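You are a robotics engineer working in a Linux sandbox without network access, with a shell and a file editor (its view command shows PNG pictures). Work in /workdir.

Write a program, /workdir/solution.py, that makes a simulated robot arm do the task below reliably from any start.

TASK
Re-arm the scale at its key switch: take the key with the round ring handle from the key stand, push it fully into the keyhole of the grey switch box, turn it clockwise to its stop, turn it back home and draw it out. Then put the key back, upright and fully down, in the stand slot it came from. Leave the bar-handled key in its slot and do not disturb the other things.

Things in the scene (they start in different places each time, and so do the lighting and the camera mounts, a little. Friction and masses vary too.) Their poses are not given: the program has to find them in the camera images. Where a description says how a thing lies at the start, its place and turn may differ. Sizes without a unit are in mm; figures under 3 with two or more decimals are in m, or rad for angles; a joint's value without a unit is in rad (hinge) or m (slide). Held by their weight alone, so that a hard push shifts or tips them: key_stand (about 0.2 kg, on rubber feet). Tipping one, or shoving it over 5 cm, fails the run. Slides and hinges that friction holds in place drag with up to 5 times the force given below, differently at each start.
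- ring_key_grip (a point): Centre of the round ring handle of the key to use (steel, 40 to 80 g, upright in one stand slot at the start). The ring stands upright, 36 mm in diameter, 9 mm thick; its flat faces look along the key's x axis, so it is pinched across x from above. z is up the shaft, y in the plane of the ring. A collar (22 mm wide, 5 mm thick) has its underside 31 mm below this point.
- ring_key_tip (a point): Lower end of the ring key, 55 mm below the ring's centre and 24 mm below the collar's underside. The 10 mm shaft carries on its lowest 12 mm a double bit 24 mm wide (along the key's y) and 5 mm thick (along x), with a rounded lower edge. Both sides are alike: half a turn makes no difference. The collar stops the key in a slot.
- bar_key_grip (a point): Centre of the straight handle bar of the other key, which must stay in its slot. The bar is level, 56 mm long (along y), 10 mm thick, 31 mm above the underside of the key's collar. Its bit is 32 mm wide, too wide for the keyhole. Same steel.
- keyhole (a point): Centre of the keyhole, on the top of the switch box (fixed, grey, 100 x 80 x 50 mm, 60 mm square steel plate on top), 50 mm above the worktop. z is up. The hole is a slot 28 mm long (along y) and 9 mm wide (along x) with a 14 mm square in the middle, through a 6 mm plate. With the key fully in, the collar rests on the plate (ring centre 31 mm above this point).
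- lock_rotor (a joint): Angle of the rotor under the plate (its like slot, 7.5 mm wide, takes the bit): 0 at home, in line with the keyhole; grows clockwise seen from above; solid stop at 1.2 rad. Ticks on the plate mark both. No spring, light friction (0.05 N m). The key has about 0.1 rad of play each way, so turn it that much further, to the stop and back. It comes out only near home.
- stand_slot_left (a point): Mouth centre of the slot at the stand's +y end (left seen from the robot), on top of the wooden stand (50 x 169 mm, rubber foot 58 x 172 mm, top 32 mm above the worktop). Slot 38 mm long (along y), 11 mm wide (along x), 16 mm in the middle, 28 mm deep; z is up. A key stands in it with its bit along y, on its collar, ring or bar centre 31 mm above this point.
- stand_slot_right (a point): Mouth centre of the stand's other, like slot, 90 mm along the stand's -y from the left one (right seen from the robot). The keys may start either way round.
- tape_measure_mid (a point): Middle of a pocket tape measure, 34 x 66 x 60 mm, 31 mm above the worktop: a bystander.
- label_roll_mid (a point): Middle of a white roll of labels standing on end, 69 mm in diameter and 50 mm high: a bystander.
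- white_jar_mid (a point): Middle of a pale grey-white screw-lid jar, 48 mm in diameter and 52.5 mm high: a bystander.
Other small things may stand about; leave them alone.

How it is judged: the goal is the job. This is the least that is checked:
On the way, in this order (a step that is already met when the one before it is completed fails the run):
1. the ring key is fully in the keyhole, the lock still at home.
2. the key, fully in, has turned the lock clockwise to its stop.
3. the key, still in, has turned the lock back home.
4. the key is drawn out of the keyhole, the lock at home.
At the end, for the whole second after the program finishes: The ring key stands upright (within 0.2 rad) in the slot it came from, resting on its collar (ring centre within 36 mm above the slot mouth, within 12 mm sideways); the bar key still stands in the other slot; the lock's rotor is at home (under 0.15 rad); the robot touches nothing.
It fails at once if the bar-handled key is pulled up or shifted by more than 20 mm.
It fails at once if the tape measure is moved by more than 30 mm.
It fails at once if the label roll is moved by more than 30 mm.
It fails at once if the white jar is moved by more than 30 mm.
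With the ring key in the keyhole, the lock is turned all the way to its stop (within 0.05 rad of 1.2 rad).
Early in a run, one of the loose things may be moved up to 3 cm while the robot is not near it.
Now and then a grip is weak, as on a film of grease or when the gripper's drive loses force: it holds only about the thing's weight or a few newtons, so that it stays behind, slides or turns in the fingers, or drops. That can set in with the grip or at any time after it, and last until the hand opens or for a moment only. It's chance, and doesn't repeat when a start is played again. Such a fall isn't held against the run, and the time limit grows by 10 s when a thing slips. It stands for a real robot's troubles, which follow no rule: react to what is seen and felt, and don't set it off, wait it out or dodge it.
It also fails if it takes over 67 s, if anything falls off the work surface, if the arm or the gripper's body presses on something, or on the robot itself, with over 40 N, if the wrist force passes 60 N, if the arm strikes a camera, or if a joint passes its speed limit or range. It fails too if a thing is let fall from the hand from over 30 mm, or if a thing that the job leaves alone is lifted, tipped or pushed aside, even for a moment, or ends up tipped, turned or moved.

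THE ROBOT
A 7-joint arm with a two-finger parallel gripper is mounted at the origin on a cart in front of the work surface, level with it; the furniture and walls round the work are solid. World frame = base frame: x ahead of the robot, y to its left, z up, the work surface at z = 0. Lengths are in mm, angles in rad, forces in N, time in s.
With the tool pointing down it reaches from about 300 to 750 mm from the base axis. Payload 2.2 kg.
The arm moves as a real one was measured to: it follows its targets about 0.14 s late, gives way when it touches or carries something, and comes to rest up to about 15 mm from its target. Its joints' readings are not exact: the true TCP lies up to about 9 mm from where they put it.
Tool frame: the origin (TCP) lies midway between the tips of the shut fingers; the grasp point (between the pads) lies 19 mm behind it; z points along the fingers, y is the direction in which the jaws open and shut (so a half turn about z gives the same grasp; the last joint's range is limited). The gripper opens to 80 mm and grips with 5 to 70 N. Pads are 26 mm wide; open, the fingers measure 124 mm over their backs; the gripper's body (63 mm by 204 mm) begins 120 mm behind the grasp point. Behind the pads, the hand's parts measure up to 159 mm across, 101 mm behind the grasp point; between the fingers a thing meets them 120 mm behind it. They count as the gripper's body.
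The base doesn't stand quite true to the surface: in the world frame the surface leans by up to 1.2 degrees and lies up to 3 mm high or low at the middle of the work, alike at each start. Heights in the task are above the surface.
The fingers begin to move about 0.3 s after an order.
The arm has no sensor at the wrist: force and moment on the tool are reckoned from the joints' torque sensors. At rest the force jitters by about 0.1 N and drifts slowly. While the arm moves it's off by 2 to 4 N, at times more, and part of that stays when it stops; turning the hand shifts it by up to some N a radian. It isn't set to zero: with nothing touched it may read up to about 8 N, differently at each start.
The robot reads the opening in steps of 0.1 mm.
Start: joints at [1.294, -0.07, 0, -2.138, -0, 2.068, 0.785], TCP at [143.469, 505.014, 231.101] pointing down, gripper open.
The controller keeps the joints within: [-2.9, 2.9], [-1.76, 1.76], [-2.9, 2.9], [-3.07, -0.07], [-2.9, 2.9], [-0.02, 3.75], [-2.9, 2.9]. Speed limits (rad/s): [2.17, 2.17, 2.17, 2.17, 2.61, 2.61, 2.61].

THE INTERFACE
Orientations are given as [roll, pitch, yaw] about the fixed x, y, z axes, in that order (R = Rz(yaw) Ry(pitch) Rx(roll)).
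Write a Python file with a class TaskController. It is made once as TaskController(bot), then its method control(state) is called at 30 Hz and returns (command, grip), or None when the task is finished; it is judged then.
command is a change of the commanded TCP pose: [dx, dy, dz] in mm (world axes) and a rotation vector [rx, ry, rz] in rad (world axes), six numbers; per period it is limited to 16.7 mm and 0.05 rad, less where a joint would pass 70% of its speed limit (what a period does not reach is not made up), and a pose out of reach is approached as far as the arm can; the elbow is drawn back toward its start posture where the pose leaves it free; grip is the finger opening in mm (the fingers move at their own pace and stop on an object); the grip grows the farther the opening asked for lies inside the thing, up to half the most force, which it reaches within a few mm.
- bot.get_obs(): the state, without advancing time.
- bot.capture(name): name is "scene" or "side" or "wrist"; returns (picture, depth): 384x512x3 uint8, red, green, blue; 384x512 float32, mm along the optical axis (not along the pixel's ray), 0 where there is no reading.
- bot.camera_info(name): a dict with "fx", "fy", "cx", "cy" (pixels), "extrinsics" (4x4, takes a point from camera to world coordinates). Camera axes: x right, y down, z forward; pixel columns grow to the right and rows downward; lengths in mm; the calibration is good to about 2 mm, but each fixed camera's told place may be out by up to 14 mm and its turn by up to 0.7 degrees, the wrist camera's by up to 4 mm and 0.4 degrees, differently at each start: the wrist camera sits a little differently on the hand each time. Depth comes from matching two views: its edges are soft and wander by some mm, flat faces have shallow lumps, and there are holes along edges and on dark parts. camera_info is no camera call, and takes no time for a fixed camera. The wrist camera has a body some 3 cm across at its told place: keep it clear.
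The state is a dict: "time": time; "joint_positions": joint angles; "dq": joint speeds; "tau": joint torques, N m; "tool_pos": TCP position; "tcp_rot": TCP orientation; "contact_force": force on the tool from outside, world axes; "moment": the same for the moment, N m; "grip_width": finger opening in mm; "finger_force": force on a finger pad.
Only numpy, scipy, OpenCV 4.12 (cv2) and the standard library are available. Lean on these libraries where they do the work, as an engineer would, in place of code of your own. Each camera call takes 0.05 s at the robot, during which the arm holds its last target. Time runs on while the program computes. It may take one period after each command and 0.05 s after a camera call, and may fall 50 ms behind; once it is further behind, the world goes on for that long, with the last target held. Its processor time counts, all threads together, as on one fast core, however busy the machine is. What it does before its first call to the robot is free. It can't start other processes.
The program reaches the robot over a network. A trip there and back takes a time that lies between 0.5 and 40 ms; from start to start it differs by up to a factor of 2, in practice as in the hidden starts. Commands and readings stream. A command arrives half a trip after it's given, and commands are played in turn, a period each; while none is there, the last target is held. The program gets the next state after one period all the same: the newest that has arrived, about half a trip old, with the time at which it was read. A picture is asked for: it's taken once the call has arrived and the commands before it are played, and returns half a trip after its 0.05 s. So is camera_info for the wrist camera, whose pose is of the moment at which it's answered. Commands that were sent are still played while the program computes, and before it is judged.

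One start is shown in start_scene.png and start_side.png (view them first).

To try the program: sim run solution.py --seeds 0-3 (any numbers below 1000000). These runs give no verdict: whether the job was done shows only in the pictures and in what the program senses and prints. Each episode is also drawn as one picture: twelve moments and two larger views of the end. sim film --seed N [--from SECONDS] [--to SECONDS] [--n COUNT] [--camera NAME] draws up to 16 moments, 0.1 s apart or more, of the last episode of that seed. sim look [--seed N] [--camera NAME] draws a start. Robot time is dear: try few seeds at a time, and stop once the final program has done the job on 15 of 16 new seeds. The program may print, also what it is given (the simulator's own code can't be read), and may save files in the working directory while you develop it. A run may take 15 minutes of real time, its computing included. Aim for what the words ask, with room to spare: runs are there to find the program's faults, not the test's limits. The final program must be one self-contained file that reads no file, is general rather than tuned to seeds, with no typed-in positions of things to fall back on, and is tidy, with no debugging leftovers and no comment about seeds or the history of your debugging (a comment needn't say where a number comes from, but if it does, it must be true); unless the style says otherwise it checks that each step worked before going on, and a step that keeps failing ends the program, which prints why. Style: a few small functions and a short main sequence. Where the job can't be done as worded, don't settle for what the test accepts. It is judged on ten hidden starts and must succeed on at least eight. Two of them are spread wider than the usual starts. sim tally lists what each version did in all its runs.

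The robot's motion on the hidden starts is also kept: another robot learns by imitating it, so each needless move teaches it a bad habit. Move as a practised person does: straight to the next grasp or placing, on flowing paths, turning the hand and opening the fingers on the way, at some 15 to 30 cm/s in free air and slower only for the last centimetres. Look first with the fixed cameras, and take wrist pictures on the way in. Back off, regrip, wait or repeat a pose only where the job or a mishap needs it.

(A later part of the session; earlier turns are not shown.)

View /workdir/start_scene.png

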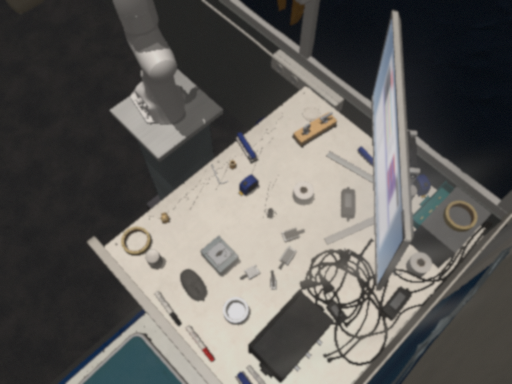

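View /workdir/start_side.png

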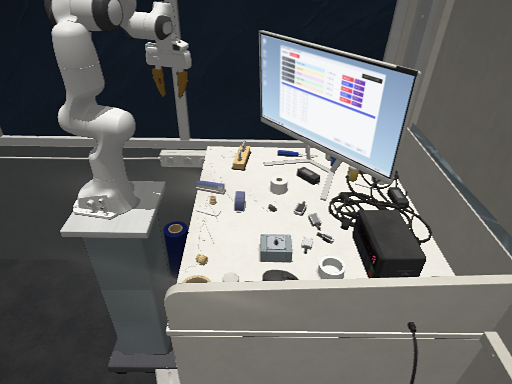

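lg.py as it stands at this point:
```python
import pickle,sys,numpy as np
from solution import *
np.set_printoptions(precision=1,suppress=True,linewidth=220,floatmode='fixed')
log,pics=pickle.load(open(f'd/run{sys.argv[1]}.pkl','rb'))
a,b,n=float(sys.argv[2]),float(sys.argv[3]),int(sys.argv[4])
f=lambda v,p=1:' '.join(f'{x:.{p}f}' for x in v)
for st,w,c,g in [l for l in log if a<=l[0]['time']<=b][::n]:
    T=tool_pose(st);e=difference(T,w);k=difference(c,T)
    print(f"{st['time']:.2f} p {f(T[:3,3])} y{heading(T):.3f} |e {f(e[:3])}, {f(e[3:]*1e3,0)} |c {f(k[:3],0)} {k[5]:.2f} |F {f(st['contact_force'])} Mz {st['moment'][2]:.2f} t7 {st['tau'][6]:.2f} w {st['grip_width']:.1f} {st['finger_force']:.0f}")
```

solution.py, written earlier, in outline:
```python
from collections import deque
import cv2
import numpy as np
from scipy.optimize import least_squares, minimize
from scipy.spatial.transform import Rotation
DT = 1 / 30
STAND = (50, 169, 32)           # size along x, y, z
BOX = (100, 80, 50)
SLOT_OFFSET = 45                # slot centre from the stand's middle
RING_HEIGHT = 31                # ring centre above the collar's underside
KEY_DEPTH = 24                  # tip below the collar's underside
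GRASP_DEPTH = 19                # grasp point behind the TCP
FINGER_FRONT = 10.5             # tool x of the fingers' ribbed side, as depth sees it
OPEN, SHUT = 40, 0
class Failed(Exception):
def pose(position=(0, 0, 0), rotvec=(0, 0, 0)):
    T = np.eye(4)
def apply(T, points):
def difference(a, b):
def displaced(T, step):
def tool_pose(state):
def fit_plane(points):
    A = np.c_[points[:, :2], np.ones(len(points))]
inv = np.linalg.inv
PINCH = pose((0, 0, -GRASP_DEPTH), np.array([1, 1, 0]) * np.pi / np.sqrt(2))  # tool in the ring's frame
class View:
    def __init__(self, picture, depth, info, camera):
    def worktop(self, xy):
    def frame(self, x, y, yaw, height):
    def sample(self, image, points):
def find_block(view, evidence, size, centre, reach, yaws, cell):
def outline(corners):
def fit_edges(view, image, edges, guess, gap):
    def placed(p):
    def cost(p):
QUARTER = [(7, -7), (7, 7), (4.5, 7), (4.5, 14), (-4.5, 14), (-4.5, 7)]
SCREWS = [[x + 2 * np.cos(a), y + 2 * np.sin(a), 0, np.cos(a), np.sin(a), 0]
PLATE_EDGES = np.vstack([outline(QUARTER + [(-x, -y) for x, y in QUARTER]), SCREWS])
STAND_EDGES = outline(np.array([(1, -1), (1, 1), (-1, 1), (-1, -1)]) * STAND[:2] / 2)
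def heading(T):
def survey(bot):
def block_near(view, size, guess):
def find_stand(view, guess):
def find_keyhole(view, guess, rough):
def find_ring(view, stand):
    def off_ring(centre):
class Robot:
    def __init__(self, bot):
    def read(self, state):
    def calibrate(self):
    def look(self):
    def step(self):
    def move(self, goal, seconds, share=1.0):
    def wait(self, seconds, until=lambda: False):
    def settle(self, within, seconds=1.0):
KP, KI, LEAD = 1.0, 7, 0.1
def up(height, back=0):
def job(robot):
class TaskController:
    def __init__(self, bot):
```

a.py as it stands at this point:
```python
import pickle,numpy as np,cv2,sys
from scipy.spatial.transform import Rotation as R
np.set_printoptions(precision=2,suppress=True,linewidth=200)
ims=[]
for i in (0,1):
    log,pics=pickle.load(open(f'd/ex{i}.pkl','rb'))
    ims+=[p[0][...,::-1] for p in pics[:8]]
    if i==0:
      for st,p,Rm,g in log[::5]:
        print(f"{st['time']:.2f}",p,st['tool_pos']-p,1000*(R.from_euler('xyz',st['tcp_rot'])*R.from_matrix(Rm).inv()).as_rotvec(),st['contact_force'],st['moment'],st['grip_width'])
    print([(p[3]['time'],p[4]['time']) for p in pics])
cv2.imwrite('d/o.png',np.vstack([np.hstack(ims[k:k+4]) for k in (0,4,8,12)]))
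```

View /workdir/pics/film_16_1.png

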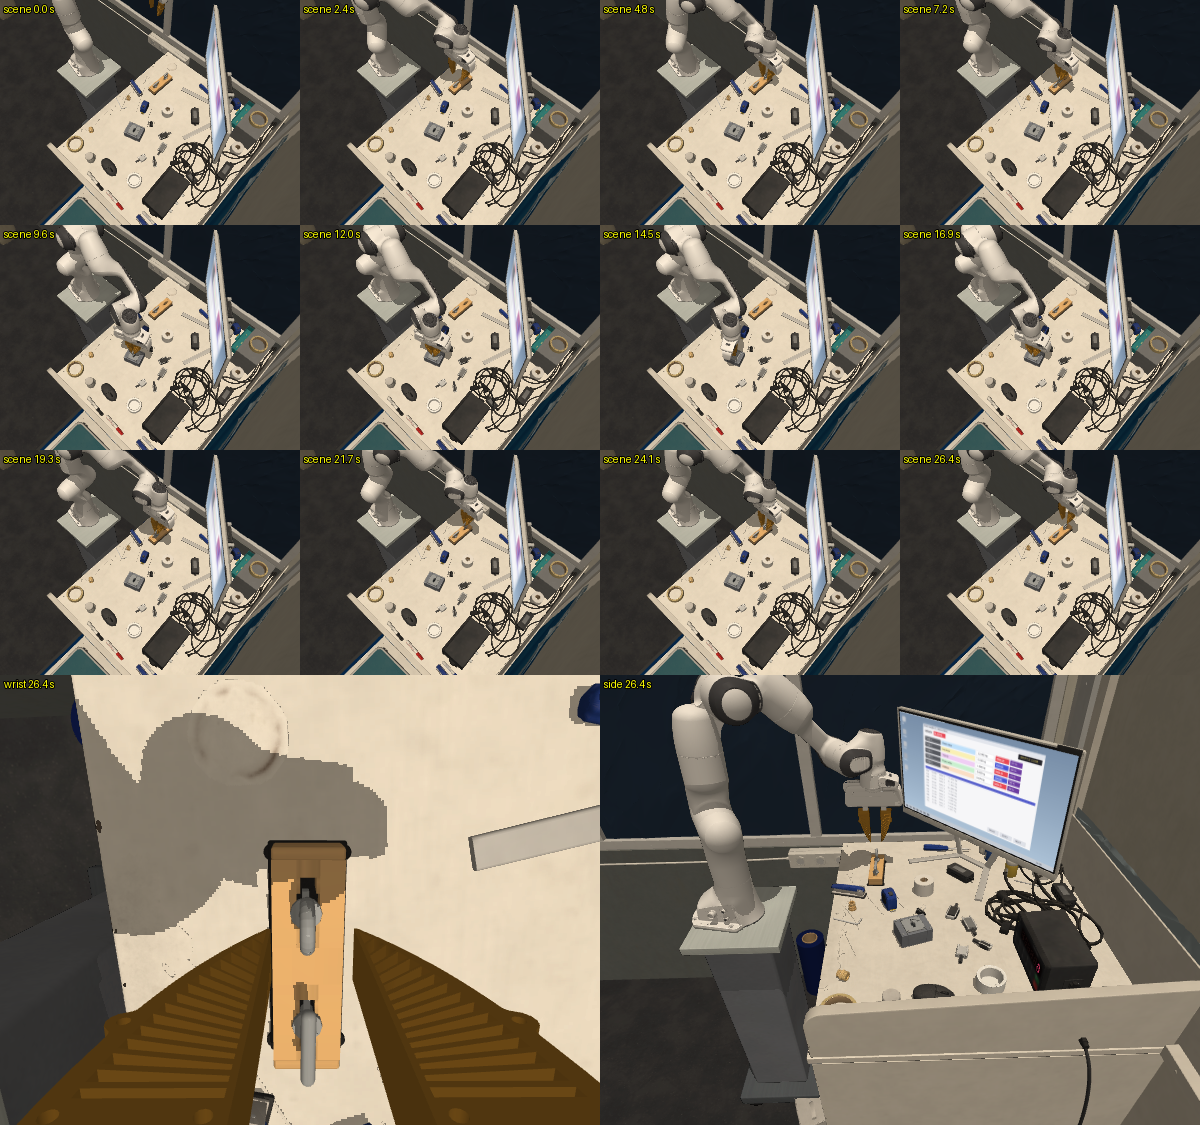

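```bash
cd /workdir; cat > ident.py <<'E'
import pickle,numpy as np
from solution import *
np.set_printoptions(precision=3,suppress=True,linewidth=200)
DH=[(0,333,0),(0,0,-1),(0,316,1),(82.5,0,1),(-82.5,384,-1),(0,0,1),(88,0,1)]
def jac(q,p):
    T=np.eye(4);J=[]
    for (a,d,al),t in zip(DH,q):
        T=T@pose((a,0,0),(al*np.pi/2,0,0))@pose((0,0,d),(0,0,t));J.append(np.r_[np.cross(T[:3,2],p-T[:3,3]),T[:3,2]])
    return np.array(J).T
if __name__=='__main__':
 for s in (0,1):
  log,_=pickle.load(open(f'd/run{s}.pkl','rb'));log=log[1:]
  t=np.array([l[0]['time'] for l in log]);P=np.array([l[0]['tool_pos'] for l in log]);C=np.array([l[2][:3,3] for l in log])
  dq=np.array([l[0]['dq'] for l in log]);Js=np.array([jac(l[0]['joint_positions'],l[0]['tool_pos']) for l in log])
  V=np.einsum('nij,nj->ni',Js,dq);A=np.gradient(V,t,axis=0)
  free=(t<4.8)|((t>6.1)&(t<10.5))|((t>17.6)&(t<22))
  for ax in range(3):
    res=[]
    for d in np.arange(0,.12,.01):
        e=np.interp(t-d,t,C[:,ax])-P[:,ax]
        X=np.c_[V[:,ax],A[:,ax],np.tanh(V[:,ax]/3),np.ones(len(t))]
        c=np.linalg.lstsq(X[free],e[free],rcond=None)[0];res.append(((e-X@c)[free].std(),d,*c))
    print(s,ax,np.array(min(res)))
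  q=np.array([l[0]['joint_positions'] for l in log]);idx=[0,1,3,4,5,6]
  qd=q[:,idx]+np.array([np.linalg.solve(J[:,idx],difference(l[2],tool_pose(l[0]))) for J,l in zip(Js,log)])
  ddq=np.gradient(dq,t,axis=0)
  for k,j in enumerate(idx):
    res=[]
    for d in np.arange(0,.12,.01):
        e=np.interp(t-d,t,qd[:,k])-q[:,j]
        X=np.c_[dq[:,j],ddq[:,j],np.tanh(dq[:,j]/.005)/1000,np.ones(len(t))/1000]
        c=np.linalg.lstsq(X[free],e[free],rcond=None)[0];res.append((1000*(e-X@c)[free].std(),d,*c))
    print(' j',j+1,np.array(min(res)))
E
python3 ident.py
```

```text
0 0 [ 4.675  0.11   0.087  0.005  2.012 -0.851]
0 1 [ 3.183  0.1    0.109  0.009  0.344 -0.038]
0 2 [3.095 0.11  0.13  0.009 1.437 4.78 ]
 j 1 [ 13.29    0.11    0.261   0.015 -19.846   1.489]
 j 2 [ 11.692   0.1     0.147   0.011  19.877 -17.302]
 j 4 [14.794  0.11   0.189  0.005  6.075 -6.479]
 j 5 [12.573  0.11   0.016  0.002 18.996 -0.913]
 j 6 [ 9.055  0.11   0.098  0.004  8.807 -2.322]
 j 7 [13.948  0.09   0.09   0.007 23.683  3.167]
1 0 [5.461 0.11  0.102 0.006 0.705 0.098]
1 1 [3.717 0.11  0.101 0.01  0.846 0.078]
1 2 [3.762 0.11  0.132 0.012 0.878 4.34 ]
 j 1 [ 20.03    0.11    0.256   0.018 -14.401   2.814]
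 j 2 [ 12.739   0.11    0.161   0.012  18.017 -15.495]
 j 4 [14.354  0.11   0.182  0.009 11.843 -6.415]
 j 5 [11.909  0.11   0.045  0.002 21.55   4.965]
 j 6 [ 9.214  0.09   0.136  0.009  9.593 -2.553]
 j 7 [14.778  0.08   0.123  0.007 19.099 -1.311]
```

```bash
cd /workdir; which gcc cc g++; cat > model.py <<'E'
import numpy as np,pickle
from scipy.spatial.transform import Rotation as Ro
DH=[(0,.333,0),(0,0,-1),(0,.316,1),(.0825,0,1),(-.0825,.384,-1),(0,0,1),(.088,0,1)]
MS=[4.97,.65,3.23,3.59,1.23,1.67,1.8];CM=np.array([[0,0,-.05],[0,-.03,0],[.028,.039,-.067],[-.053,.104,.027],[-.012,.041,-.038],[.06,-.014,-.01],[0,0,.13]])
IN=[.03,.02,.03,.025,.025,.004,.008]
def kin(q):
    T=np.eye(4);Z=[];O=[];C=[]
    for (a,d,al),t,cm in zip(DH,q,CM):
        ca,sa,c,s=(1,0,np.cos(t),np.sin(t)) if al==0 else (0,al,np.cos(t),np.sin(t))
        T=T@np.array([[c,-s,0,a],[s*ca,c*ca,-sa,-d*sa],[s*sa,c*sa,ca,d*ca],[0,0,0,1]]);Z.append(T[:3,2]);O.append(T[:3,3]);C.append(T[:3,:3]@cm+T[:3,3])
    r=.5**.5;T=T@np.array([[r,r,0,0],[-r,r,0,0],[0,0,1,L],[0,0,0,1]]);Z=np.array(Z);O=np.array(O)
    J=np.vstack([np.cross(Z,T[:3,3]-O).T,Z.T]);tri=np.tri(7)[:,:,None]
    Jv=np.cross(Z[None],np.array(C)[:,None]-O[None])*tri;Jw=Z[None]*tri
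    M=np.einsum('l,lia,lja->ij',MS,Jv,Jv)+np.einsum('l,lia,lja->ij',IN,Jw,Jw)
    return T,J,M
Q0=np.array([1.294,-.07,0,-2.138,0,2.068,.785]);L=0;L=kin(Q0)[0][2,3]-.2311
Kq=np.array([40,30,50,25,35,25,10.]);Dq=np.array([4,6,5,5,3,2,1.]);Kx=np.repeat([750,15.],3);Dx=np.repeat([37,2.],3)
def ik(qd,C):
    for k in range(2):
        T,J,_=kin(qd);e=np.r_[C[:3,3]/1000-T[:3,3],Ro.from_matrix(C[:3,:3]@T[:3,:3].T).as_rotvec()];Jp=np.linalg.pinv(J)
        qd=qd+Jp@e+(k==0)*.05*(np.eye(7)-Jp@J)@(Q0-qd)
    return qd
class Arm:
    def __init__(s,p,q=Q0): s.p=p;s.q=q.copy();s.v=np.zeros(7);s.t=0;s.queue=[];s.qd=q.copy()
    def run(s,t1):
        p=s.p;T,J,M=kin(s.q);M=M+np.diag([p[14]]*4+[p[15]]*3)
        K=np.diag(Kq)*p[16]+p[17]*J.T@(Kx[:,None]*J);D=np.diag(Dq)*p[18]+p[19]*J.T@(Dx[:,None]*J)
        n=max(1,round((t1-s.t)*120));h=(t1-s.t)/n
        for _ in range(n):
            while s.queue and s.queue[0][0]<=s.t: s.qd=s.queue.pop(0)[1]
            qd=s.qd
            if s.queue and s.queue[0][0]<s.t+h: qd=qd+(s.queue[0][1]-qd)*(s.t+h-s.queue[0][0])/h
            b=M@s.v+h*(K@(qd-s.q)+p[7:14]);A=M+h*D;v=s.v+.002*np.sign(s.v)
            for k in range(3): v=np.linalg.solve(A+np.diag(h*abs(p[:7])/np.maximum(abs(v),.001)),b)
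            s.v=v;s.q=s.q+h*v;s.t+=h
        T=kin(s.q)[0];T[:3,3]*=1000;return T
def data():
    out=[]
    for i in (0,1):
        log=pickle.load(open(f'd/ex{i}.pkl','rb'))[0][1:];Cs=[]
        for l in log[1:]:
            C=np.eye(4);C[:3,:3]=l[2];C[:3,3]=l[1];Cs.append(C)
        out.append(([l[0] for l in log[:-1]][:660],Cs))
    log=pickle.load(open('d/run1.pkl','rb'))[0][1:280];out.append(([l[0] for l in log],[l[2] for l in log]))
    res=[]
    for S,Cs in out:
        qd=S[0]['joint_positions'];Q=[]
        for C in Cs: qd=ik(qd,C);Q.append(qd)
        res.append((S,Q))
    return res
def resid(p):
    r=[]
    for S,Q in DATA:
        a=Arm(p,S[0]['joint_positions']);a.t=S[0]['time']-.01;Ts=[]
        for st,qd in zip(S,Q):
            Ts.append(a.run(max(st['time'],a.t+1e-4)));a.queue.append((st['time']+p[20],qd))
        Ts=np.array(Ts)
        r.append(np.c_[Ts[:,:3,3]-[s['tool_pos'] for s in S],200*(Ro.from_matrix(Ts[:,:3,:3])*Ro.from_euler('xyz',[s['tcp_rot'] for s in S]).inv()).as_rotvec()])
    return np.vstack(r).ravel()
if __name__=='__main__':
    from scipy.optimize import least_squares
    from multiprocessing import Pool
    np.set_printoptions(precision=3,suppress=True,linewidth=200)
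    DATA=data();p=np.r_[.6,1,.6,1,.5,.3,.4,np.zeros(7),.3,.1,1,1,1,1,.05]
    print(resid(p).reshape(-1,6).std(0))
    with Pool(4) as P:
        def jac(p):
            h=np.r_[np.ones(20)*.02,.003];R=P.map(resid,[p]+list(p+np.diag(h)));return ((np.array(R[1:])-R[0])/h[:,None]).T
        r=least_squares(resid,p,jac,max_nfev=12,loss='soft_l1',x_scale='jac')
    print(r.x,r.fun.reshape(-1,6).std(0));np.save('d/p.npy',r.x)
E
time OMP_NUM_THREADS=1 OPENBLAS_NUM_THREADS=1 python3 model.py
```

```text
[5.137 8.45  3.773 2.366 1.758 1.021]
[ 0.628  1.759  1.351  2.071  1.854  1.083  0.532  0.1    1.549  0.742 -0.863 -0.143 -0.055 -0.03   0.59   0.141  2.346  0.614  2.063  1.12   0.085] [1.547 1.987 1.615 1.38  0.849 1.322]
which: no gcc in (/usr/local/sbin:/usr/local/bin:/usr/sbin:/usr/bin:/sbin:/bin)
which: no cc in (/usr/local/sbin:/usr/local/bin:/usr/sbin:/usr/bin:/sbin:/bin)
which: no g++ in (/usr/local/sbin:/usr/local/bin:/usr/sbin:/usr/bin:/sbin:/bin)

real	0m52.508s
user	2m44.100s
sys	0m0.236s
```

```bash
cd /workdir; export OMP_NUM_THREADS=1 OPENBLAS_NUM_THREADS=1; sed -i "s/p=np.r_\[.6,1,.6.*/p=np.load('d\/p.npy')/; s/max_nfev=12/max_nfev=30/;s/np.ones(20)\*.02/np.ones(20)*.06/" model.py; python3 model.py
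cat > tune.py <<'E'
import numpy as np,model
from solution import pose,difference,displaced,PINCH,DT,up
from collections import deque
PM=np.load('d/p.npy')
def sim(g,case,verbose=False):
    lead,acc,N,kp,ki,boost,fr,clip,kd=g
    rng=np.random.default_rng(case);p=PM.copy();p[:7]*=rng.uniform(.8,1.25,7);p[20]+=rng.uniform(-.015,.015)
    a=model.Arm(p);tool=a.run(.3);qd=a.q.copy();goal=cmd=tool;path=deque([tool]*12,maxlen=12);strokes=[];trim=np.zeros(6);prev=tool;el=np.zeros(6)
    S=pose((rng.uniform(380,500),rng.uniform(160,340),32),(0,0,rng.uniform(-.3,.3)));B=pose((rng.uniform(380,610),rng.uniform(-300,-120),50),(0,0,rng.uniform(-.3,.3)))
    n=lambda:pose((*rng.normal(0,8,2),0));Rg=S@up(31,rng.choice([-45,45]));H=up(31)@PINCH
    plan=[(S@n()@up(140,45)@PINCH,2.2,.95,0),'look',(Rg@up(45)@PINCH,1,.6,0),(Rg@PINCH,1.1,1,0),(Rg@PINCH,.6,1,1),(Rg@up(90)@PINCH,1,.5,.5),(B@n()@up(85,15)@H,2.6,1,0),'look',(B@up(34)@H,1,1,0),'look',(B@up(30)@H,.4,1,1),(B@up(20)@H,.6,1,2)]
    cost=[];X=[];tr=[]
    for it in plan:
        if it=='look': tool=a.run(a.t+.05);prev=tool=a.run(a.t+.05);X.append(np.full(3,np.nan));continue
        G,T,sh,w=it;strokes.append((difference(G,goal),0,DT/T));goal=G
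        for k in range(round(T*sh/DT)):
            strokes=[(s,u+r,r) for s,u,r in strokes if u+r<1];W=goal
            for s,u,_ in reversed(strokes): W=displaced(W,s*(u**3*(10-15*u+6*u*u)-1))
            v=difference(W,path[-1])/DT;ac=(v-difference(path[-1],path[-2])/DT)/DT;path.append(W)
            i=int(N);f=N-i;e=(1-f)*difference(path[-1-i],tool)+f*difference(path[-2-i],tool)
            vm=difference(tool,prev)/DT;U=np.repeat([1,.006],3)
            stuck=np.exp(-np.abs(vm/U)/3)
            trim=np.clip(trim+(ki+boost*stuck)*DT*np.clip(e,-clip*U,clip*U),-15*U,15*U)
            cmd=displaced(W,lead*v+acc*ac+kp*e+kd*(e-el)/DT+trim+fr*U*np.tanh(v/U/5));el=e
            qd=model.ik(qd,cmd);a.queue.append((a.t+p[20],qd));prev=tool;tool=a.run(a.t+DT);X.append(tool[:3,3])
            ee=difference(tool,W);tr.append(np.linalg.norm(e[:3]))
            if w: cost.append(w*(ee[0]**2+ee[1]**2+.1*e[2]**2+(36*ee[3])**2+(36*ee[4])**2))
            if verbose and k%4==0: print(round(a.t,2),w,ee[:3],e[:3],trim[:3])
    X=np.array(X);j=np.sqrt(np.nanmean(np.diff(X,3,axis=0)**2))
    return np.sqrt(np.mean(cost)),j,np.mean(tr)
def f(g):
    r=np.mean([sim(g,c) for c in range(4)],0);return r[0]+4*r[1]+.05*r[2]
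if __name__=='__main__':
    from multiprocessing import Pool
    np.set_printoptions(precision=3,suppress=True,linewidth=200)
    for g in ([.1,0,3,1,7,0,0,2.1,0],[0,0,6,0,3,0,0,3,0],[.12,.008,3,0,3,0,0,3,0],[.12,.008,3,.3,3,6,0,3,0]): print(g,np.mean([sim(g,c) for c in range(4)],0))
    for name,mask in (('all',np.ones(9)),('simple',np.array([1,1,1,1,1,1,0,1,0]))):
      m=np.array([.1,.008,3.5,.2,3,5,1,3,.02])*mask;s=np.array([.03,.004,1,.2,1.5,4,1,1,.03])*mask;rng=np.random.default_rng(0)
      with Pool(4) as P:
        for it in range(12):
            G=np.abs(m+s*rng.normal(size=(40,9)));G[:,2]=np.minimum(G[:,2],9);c=np.array(P.map(f,G));E=G[np.argsort(c)[:8]];s=.6*s+.4*np.sqrt(((E-m)**2).mean(0));m=E.mean(0)
      print(name,m,s,np.mean([sim(m,c) for c in range(4,12)],0))
E
time python3 tune.py
```

```text
[1.547 1.987 1.615 1.38  0.849 1.322]
[ 0.628  1.759  1.351  2.071  1.854  1.083  0.532  0.1    1.549  0.742 -0.863 -0.143 -0.055 -0.03   0.59   0.141  2.346  0.614  2.063  1.12   0.085] [1.547 1.987 1.615 1.38  0.849 1.322]
[0.1, 0, 3, 1, 7, 0, 0, 2.1, 0] [2.925 0.135 4.491]
[0, 0, 6, 0, 3, 0, 0, 3, 0] [1.972 0.05  5.329]
[0.12, 0.008, 3, 0, 3, 0, 0, 3, 0] [1.647 0.056 5.828]
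[0.12, 0.008, 3, 0.3, 3, 6, 0, 3, 0] [1.658 0.066 4.618]
all [0.073 0.013 4.043 0.641 4.622 3.379 0.247 3.362 0.06 ] [0.007 0.001 0.229 0.094 0.47  0.946 0.203 0.456 0.006] [0.959 0.098 2.982]
simple [0.053 0.012 4.58  0.35  3.059 3.45  0.    3.515 0.   ] [0.007 0.001 0.282 0.063 0.25  1.095 0.    0.261 0.   ] [1.357 0.061 4.126]

real	6m16.086s
user	20m36.753s
sys	0m0.265s
```

```bash
cd /workdir; python3 lg.py 0 11.3 17 4 | cut -d' ' -f1,6,19-; cat > e.py <<'E'
import pickle
from solution import *
from scipy.interpolate import CubicSpline
np.set_printoptions(precision=2,suppress=True,linewidth=200)
rows=[]
for s in (0,1):
    log,pics=pickle.load(open(f'd/run{s}.pkl','rb'))
    t=np.array([l[0]['time'] for l in log]);Z=CubicSpline(t,[l[0]['tool_pos'][2] for l in log])
    r=[];r2=[]
    for k,(p,d,i,c,tt,m) in enumerate(pics):
        if k<2:continue
        v=View(p,d,i,c);tool=c@inv(m);n=np.searchsorted(t,tt)
        print(s,k,round(tt,2),'gap',round(t[n+1]-tt,3),'table',v.worktop(tool[:2,3]),Z(tt+np.array([.02,.04,.06,.08,.1]))-tool[2,3])
        if k in(5,6,8,10,11):
            P=apply(inv(tool),v.points);a=np.zeros((500,400,3),'u1')
            for x,y,z in P[v.valid&(abs(P[...,1])<2.5)&(P[...,2]<60)]: cv2.circle(a,(int(200+x*5),int(220+z*5)),1,(255,255,255))
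            cv2.circle(a,(200,220-95),90,(0,255,0));cv2.rectangle(a,(140,340),(260,400),(0,255,0));cv2.rectangle(a,(145,255),(255,280),(0,255,0));r.append(a)
            col=cv2.applyColorMap(np.clip((P[...,2]+50)*2,0,255).astype('u1'),cv2.COLORMAP_TURBO);col[d==0]=0;r2.append(cv2.resize(col[200:300,230:330],(400,400),interpolation=0))
    rows+=[np.hstack(r),np.hstack(r2)]
cv2.imwrite('d/o.png',np.vstack(rows))
E
python3 e.py
```

View /workdir/d/o.png

```text
11.30 y1.235 |F 0.1 0.6 -4.1 Mz -0.02 t7 -0.44 w 7.1 35
11.43 y1.235 |F -0.0 0.7 -4.3 Mz -0.03 t7 -0.43 w 7.1 35
11.64 y1.235 |F -0.3 1.2 -3.9 Mz -0.04 t7 -0.43 w 7.1 35
11.78 y1.234 |F 0.2 1.3 -4.0 Mz -0.05 t7 -0.23 w 7.1 35
11.91 y1.224 |F 2.5 1.6 -3.9 Mz -0.08 t7 0.37 w 7.1 35
12.04 y1.162 |F 2.8 0.5 -3.7 Mz -0.06 t7 0.37 w 7.1 35
12.18 y1.055 |F 3.0 -0.3 -5.5 Mz 0.11 t7 0.47 w 7.3 35
12.31 y0.910 |F 4.6 0.9 -3.4 Mz 0.03 t7 0.43 w 7.3 35
12.44 y0.732 |F 6.0 0.7 -4.0 Mz -0.06 t7 0.25 w 7.3 35
12.57 y0.545 |F 6.0 -0.6 -2.3 Mz -0.07 t7 0.25 w 7.3 35
12.71 y0.355 |F 7.4 -2.4 -1.8 Mz -0.15 t7 0.15 w 7.3 35
12.84 y0.164 |F 6.4 -4.8 -1.8 Mz -0.16 t7 0.12 w 7.3 35
12.97 y-0.007 |F 8.6 -6.7 -1.6 Mz -0.35 t7 -0.16 w 7.3 35
13.11 y-0.109 |F 7.0 -5.9 -1.6 Mz -0.28 t7 -0.04 w 7.3 35
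13.24 y-0.167 |F 6.2 -8.3 -2.5 Mz -0.01 t7 0.30 w 7.6 35
13.38 y-0.186 |F 5.6 -8.2 -2.0 Mz 0.13 t7 0.52 w 7.7 36
13.51 y-0.188 |F 4.9 -7.7 -1.9 Mz 0.18 t7 0.53 w 7.8 36
13.64 y-0.188 |F 5.0 -7.9 -2.2 Mz 0.17 t7 0.58 w 7.8 36
13.78 y-0.188 |F 5.2 -7.9 -2.3 Mz 0.17 t7 0.56 w 7.8 36
13.99 y-0.188 |F 5.0 -7.7 -2.2 Mz 0.19 t7 0.51 w 7.8 36
14.12 y-0.188 |F 4.8 -8.3 -2.4 Mz 0.15 t7 -0.28 w 7.8 36
14.26 y-0.154 |F 5.8 -7.1 -2.0 Mz -0.17 t7 -0.59 w 7.5 35
14.39 y-0.066 |F 7.9 -8.4 -2.6 Mz -0.52 t7 -0.95 w 7.1 35
14.53 y0.076 |F 7.5 -5.7 -2.3 Mz -0.43 t7 -0.81 w 7.1 35
14.66 y0.250 |F 8.1 -3.7 -3.9 Mz -0.63 t7 -0.96 w 7.3 35
14.79 y0.434 |F 7.9 -3.7 -3.6 Mz -0.55 t7 -0.90 w 7.3 35
14.93 y0.623 |F 6.8 -1.4 -4.5 Mz -0.44 t7 -0.80 w 7.3 35
15.06 y0.814 |F 5.5 -1.3 -3.9 Mz -0.34 t7 -0.65 w 7.3 35
15.19 y1.005 |F 6.6 0.9 -2.4 Mz -0.39 t7 -0.71 w 7.3 35
15.32 y1.197 |F 3.5 2.3 -4.7 Mz -0.31 t7 -0.68 w 7.3 35
15.46 y1.338 |F 2.0 1.8 -5.7 Mz -0.21 t7 -0.30 w 7.3 35
15.59 y1.366 |F 3.3 0.5 -6.2 Mz -0.22 t7 -0.61 w 7.3 35
15.72 y1.378 |F 4.9 2.2 -6.0 Mz -0.33 t7 -0.69 w 7.3 35
15.86 y1.379 |F 4.3 2.3 -6.3 Mz -0.32 t7 -0.67 w 7.3 35
15.99 y1.379 |F 4.4 2.4 -6.3 Mz -0.33 t7 -0.66 w 7.3 35
16.12 y1.379 |F 4.3 2.4 -6.3 Mz -0.32 t7 -0.71 w 7.3 35
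16.26 y1.376 |F 2.9 1.5 -5.4 Mz -0.23 t7 0.36 w 7.3 35
16.39 y1.304 |F 0.3 1.1 -3.9 Mz -0.06 t7 0.27 w 7.1 35
16.52 y1.243 |F 2.6 1.3 -3.9 Mz -0.15 t7 0.07 w 7.1 35
16.66 y1.243 |F 2.4 2.0 -3.7 Mz -0.13 t7 -0.01 w 7.1 35
16.79 y1.243 |F 2.4 1.1 -6.6 Mz -0.11 t7 0.02 w 7.1 35
16.93 y1.244 |F 1.8 0.3 -5.6 Mz -0.07 t7 0.14 w 7.1 35
0 2 2.43 gap 0.117 table -1.4146451 [ 0.02 -0.05 -0.1  -0.12 -0.13]
0 3 3.42 gap 0.117 table -0.9822628 [-0.14 -0.02  0.1   0.23  0.36]
0 4 4.37 gap 0.108 table -0.53584397 [-0.68  0.08  0.84  1.57  2.24]
0 5 5.44 gap 0.117 table -0.9772419 [ 0.01  0.   -0.01 -0.02 -0.03]
0 6 6.12 gap 0.108 table 1.3143764 [-3.52  0.91  5.12  9.05 12.65]
0 7 7.5 gap 0.117 table 0.70548284 [-0.27 -0.12  0.08  0.33  0.63]
0 8 8.78 gap 0.117 table 2.5043292 [ 0.12 -0.1  -0.27 -0.38 -0.43]
0 9 9.77 gap 0.117 table 3.1978605 [-0.34 -0.06  0.24  0.56  0.89]
0 10 10.15 gap 0.117 table 2.6675606 [ 0.31 -0.04 -0.35 -0.62 -0.86]
0 11 11.53 gap 0.108 table 2.856566 [-0.    0.    0.01  0.01  0.01]
0 12 13.81 gap 0.117 table 2.7509282 [-0. -0. -0. -0. -0.]
0 13 17.09 gap 0.117 table 5.8103766 [-3.91  0.05  3.84  7.41 10.7 ]
0 14 19.64 gap 0.117 table -1.0668441 [ 0.16 -0.12 -0.33 -0.46 -0.53]
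0 15 21.52 gap 0.117 table -1.1683134 [ 0.21  0.03 -0.14 -0.32 -0.48]
Traceback (most recent call last):
  File "/workdir/e.py", line 13, in <module>
    print(s,k,round(tt,2),'gap',round(t[n+1]-tt,3),'table',v.worktop(tool[:2,3]),Z(tt+np.array([.02,.04,.06,.08,.1]))-tool[2,3])
                                      ~^^^^^
IndexError: index 690 is out of bounds for axis 0 with size 690
```

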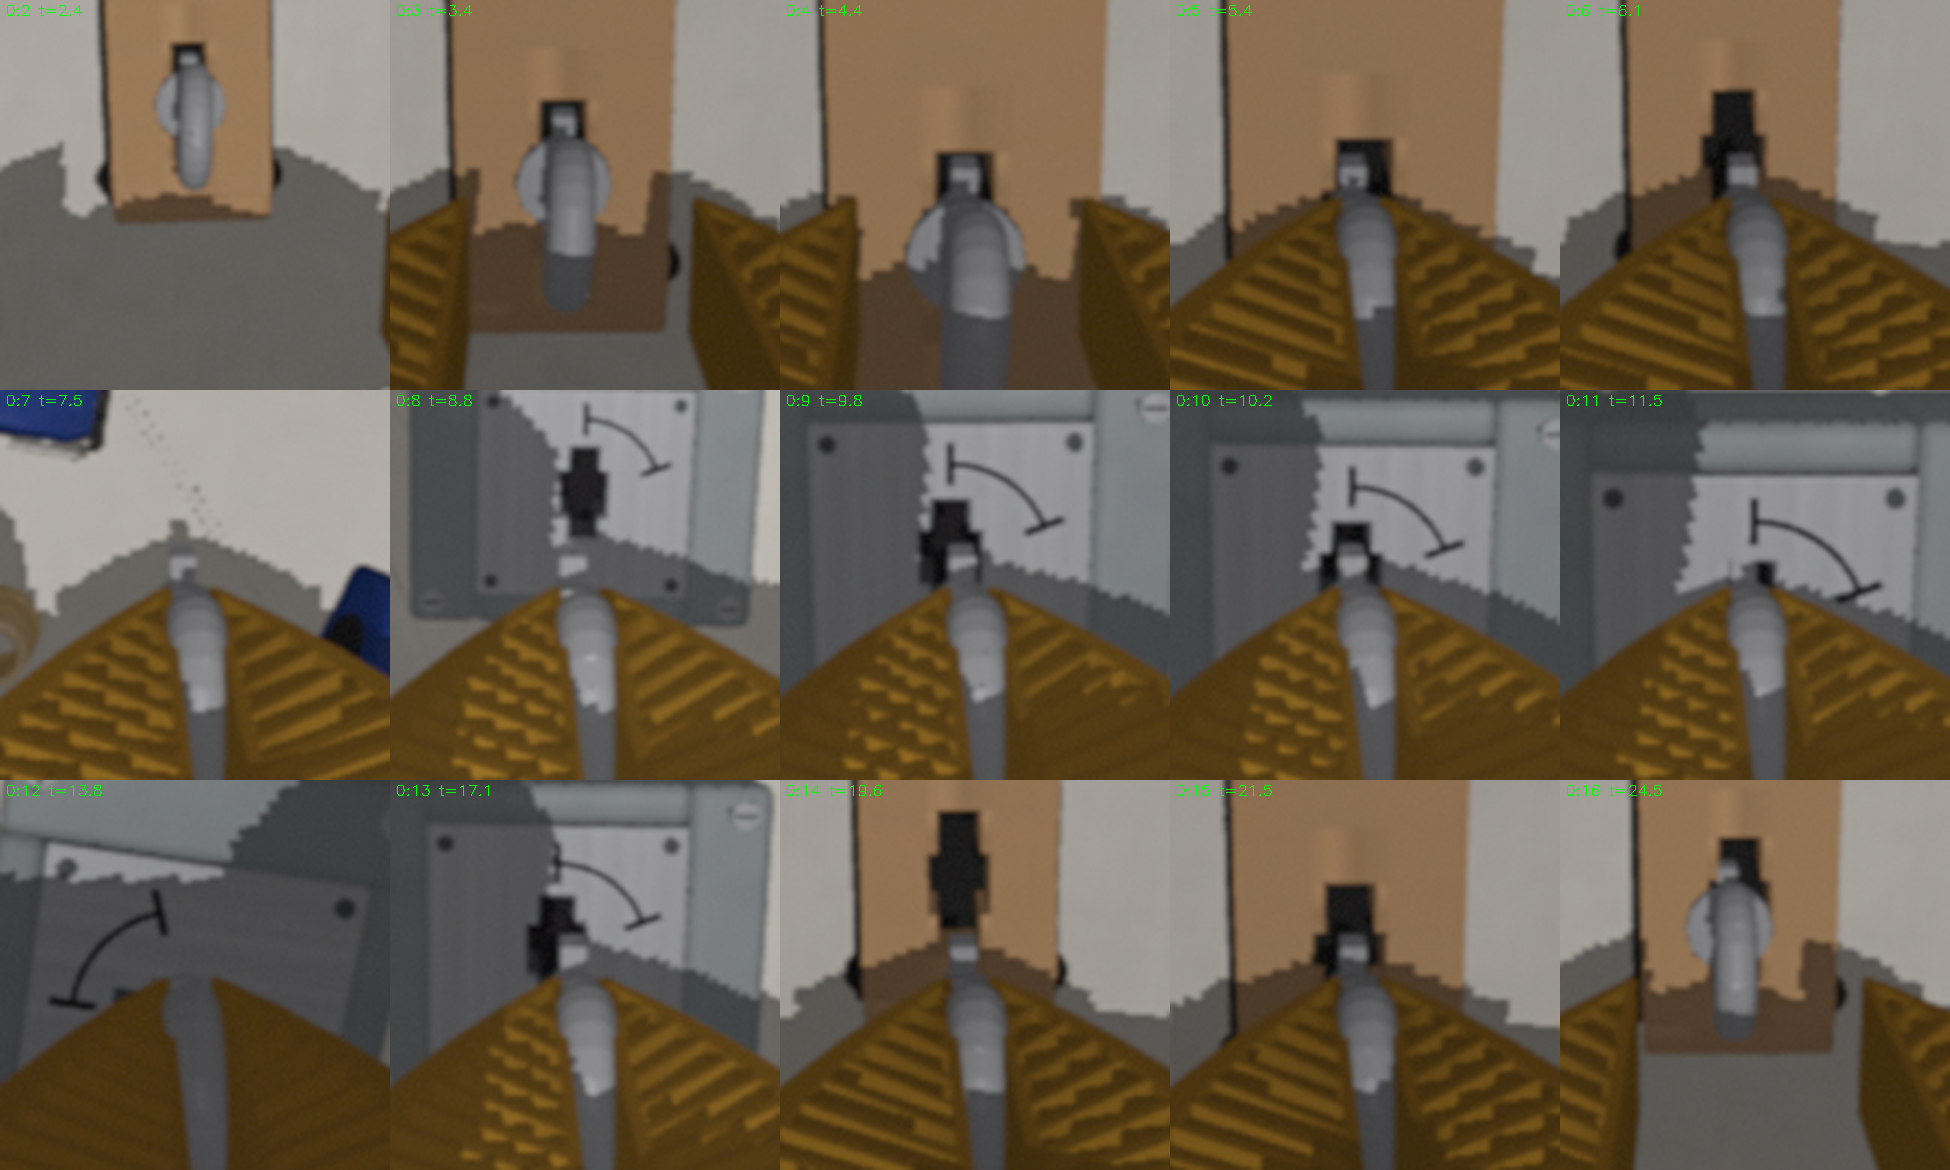

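```bash
cd /workdir; sed -i '/print(s,k/d' e.py; python3 e.py
```

View /workdir/d/o.png

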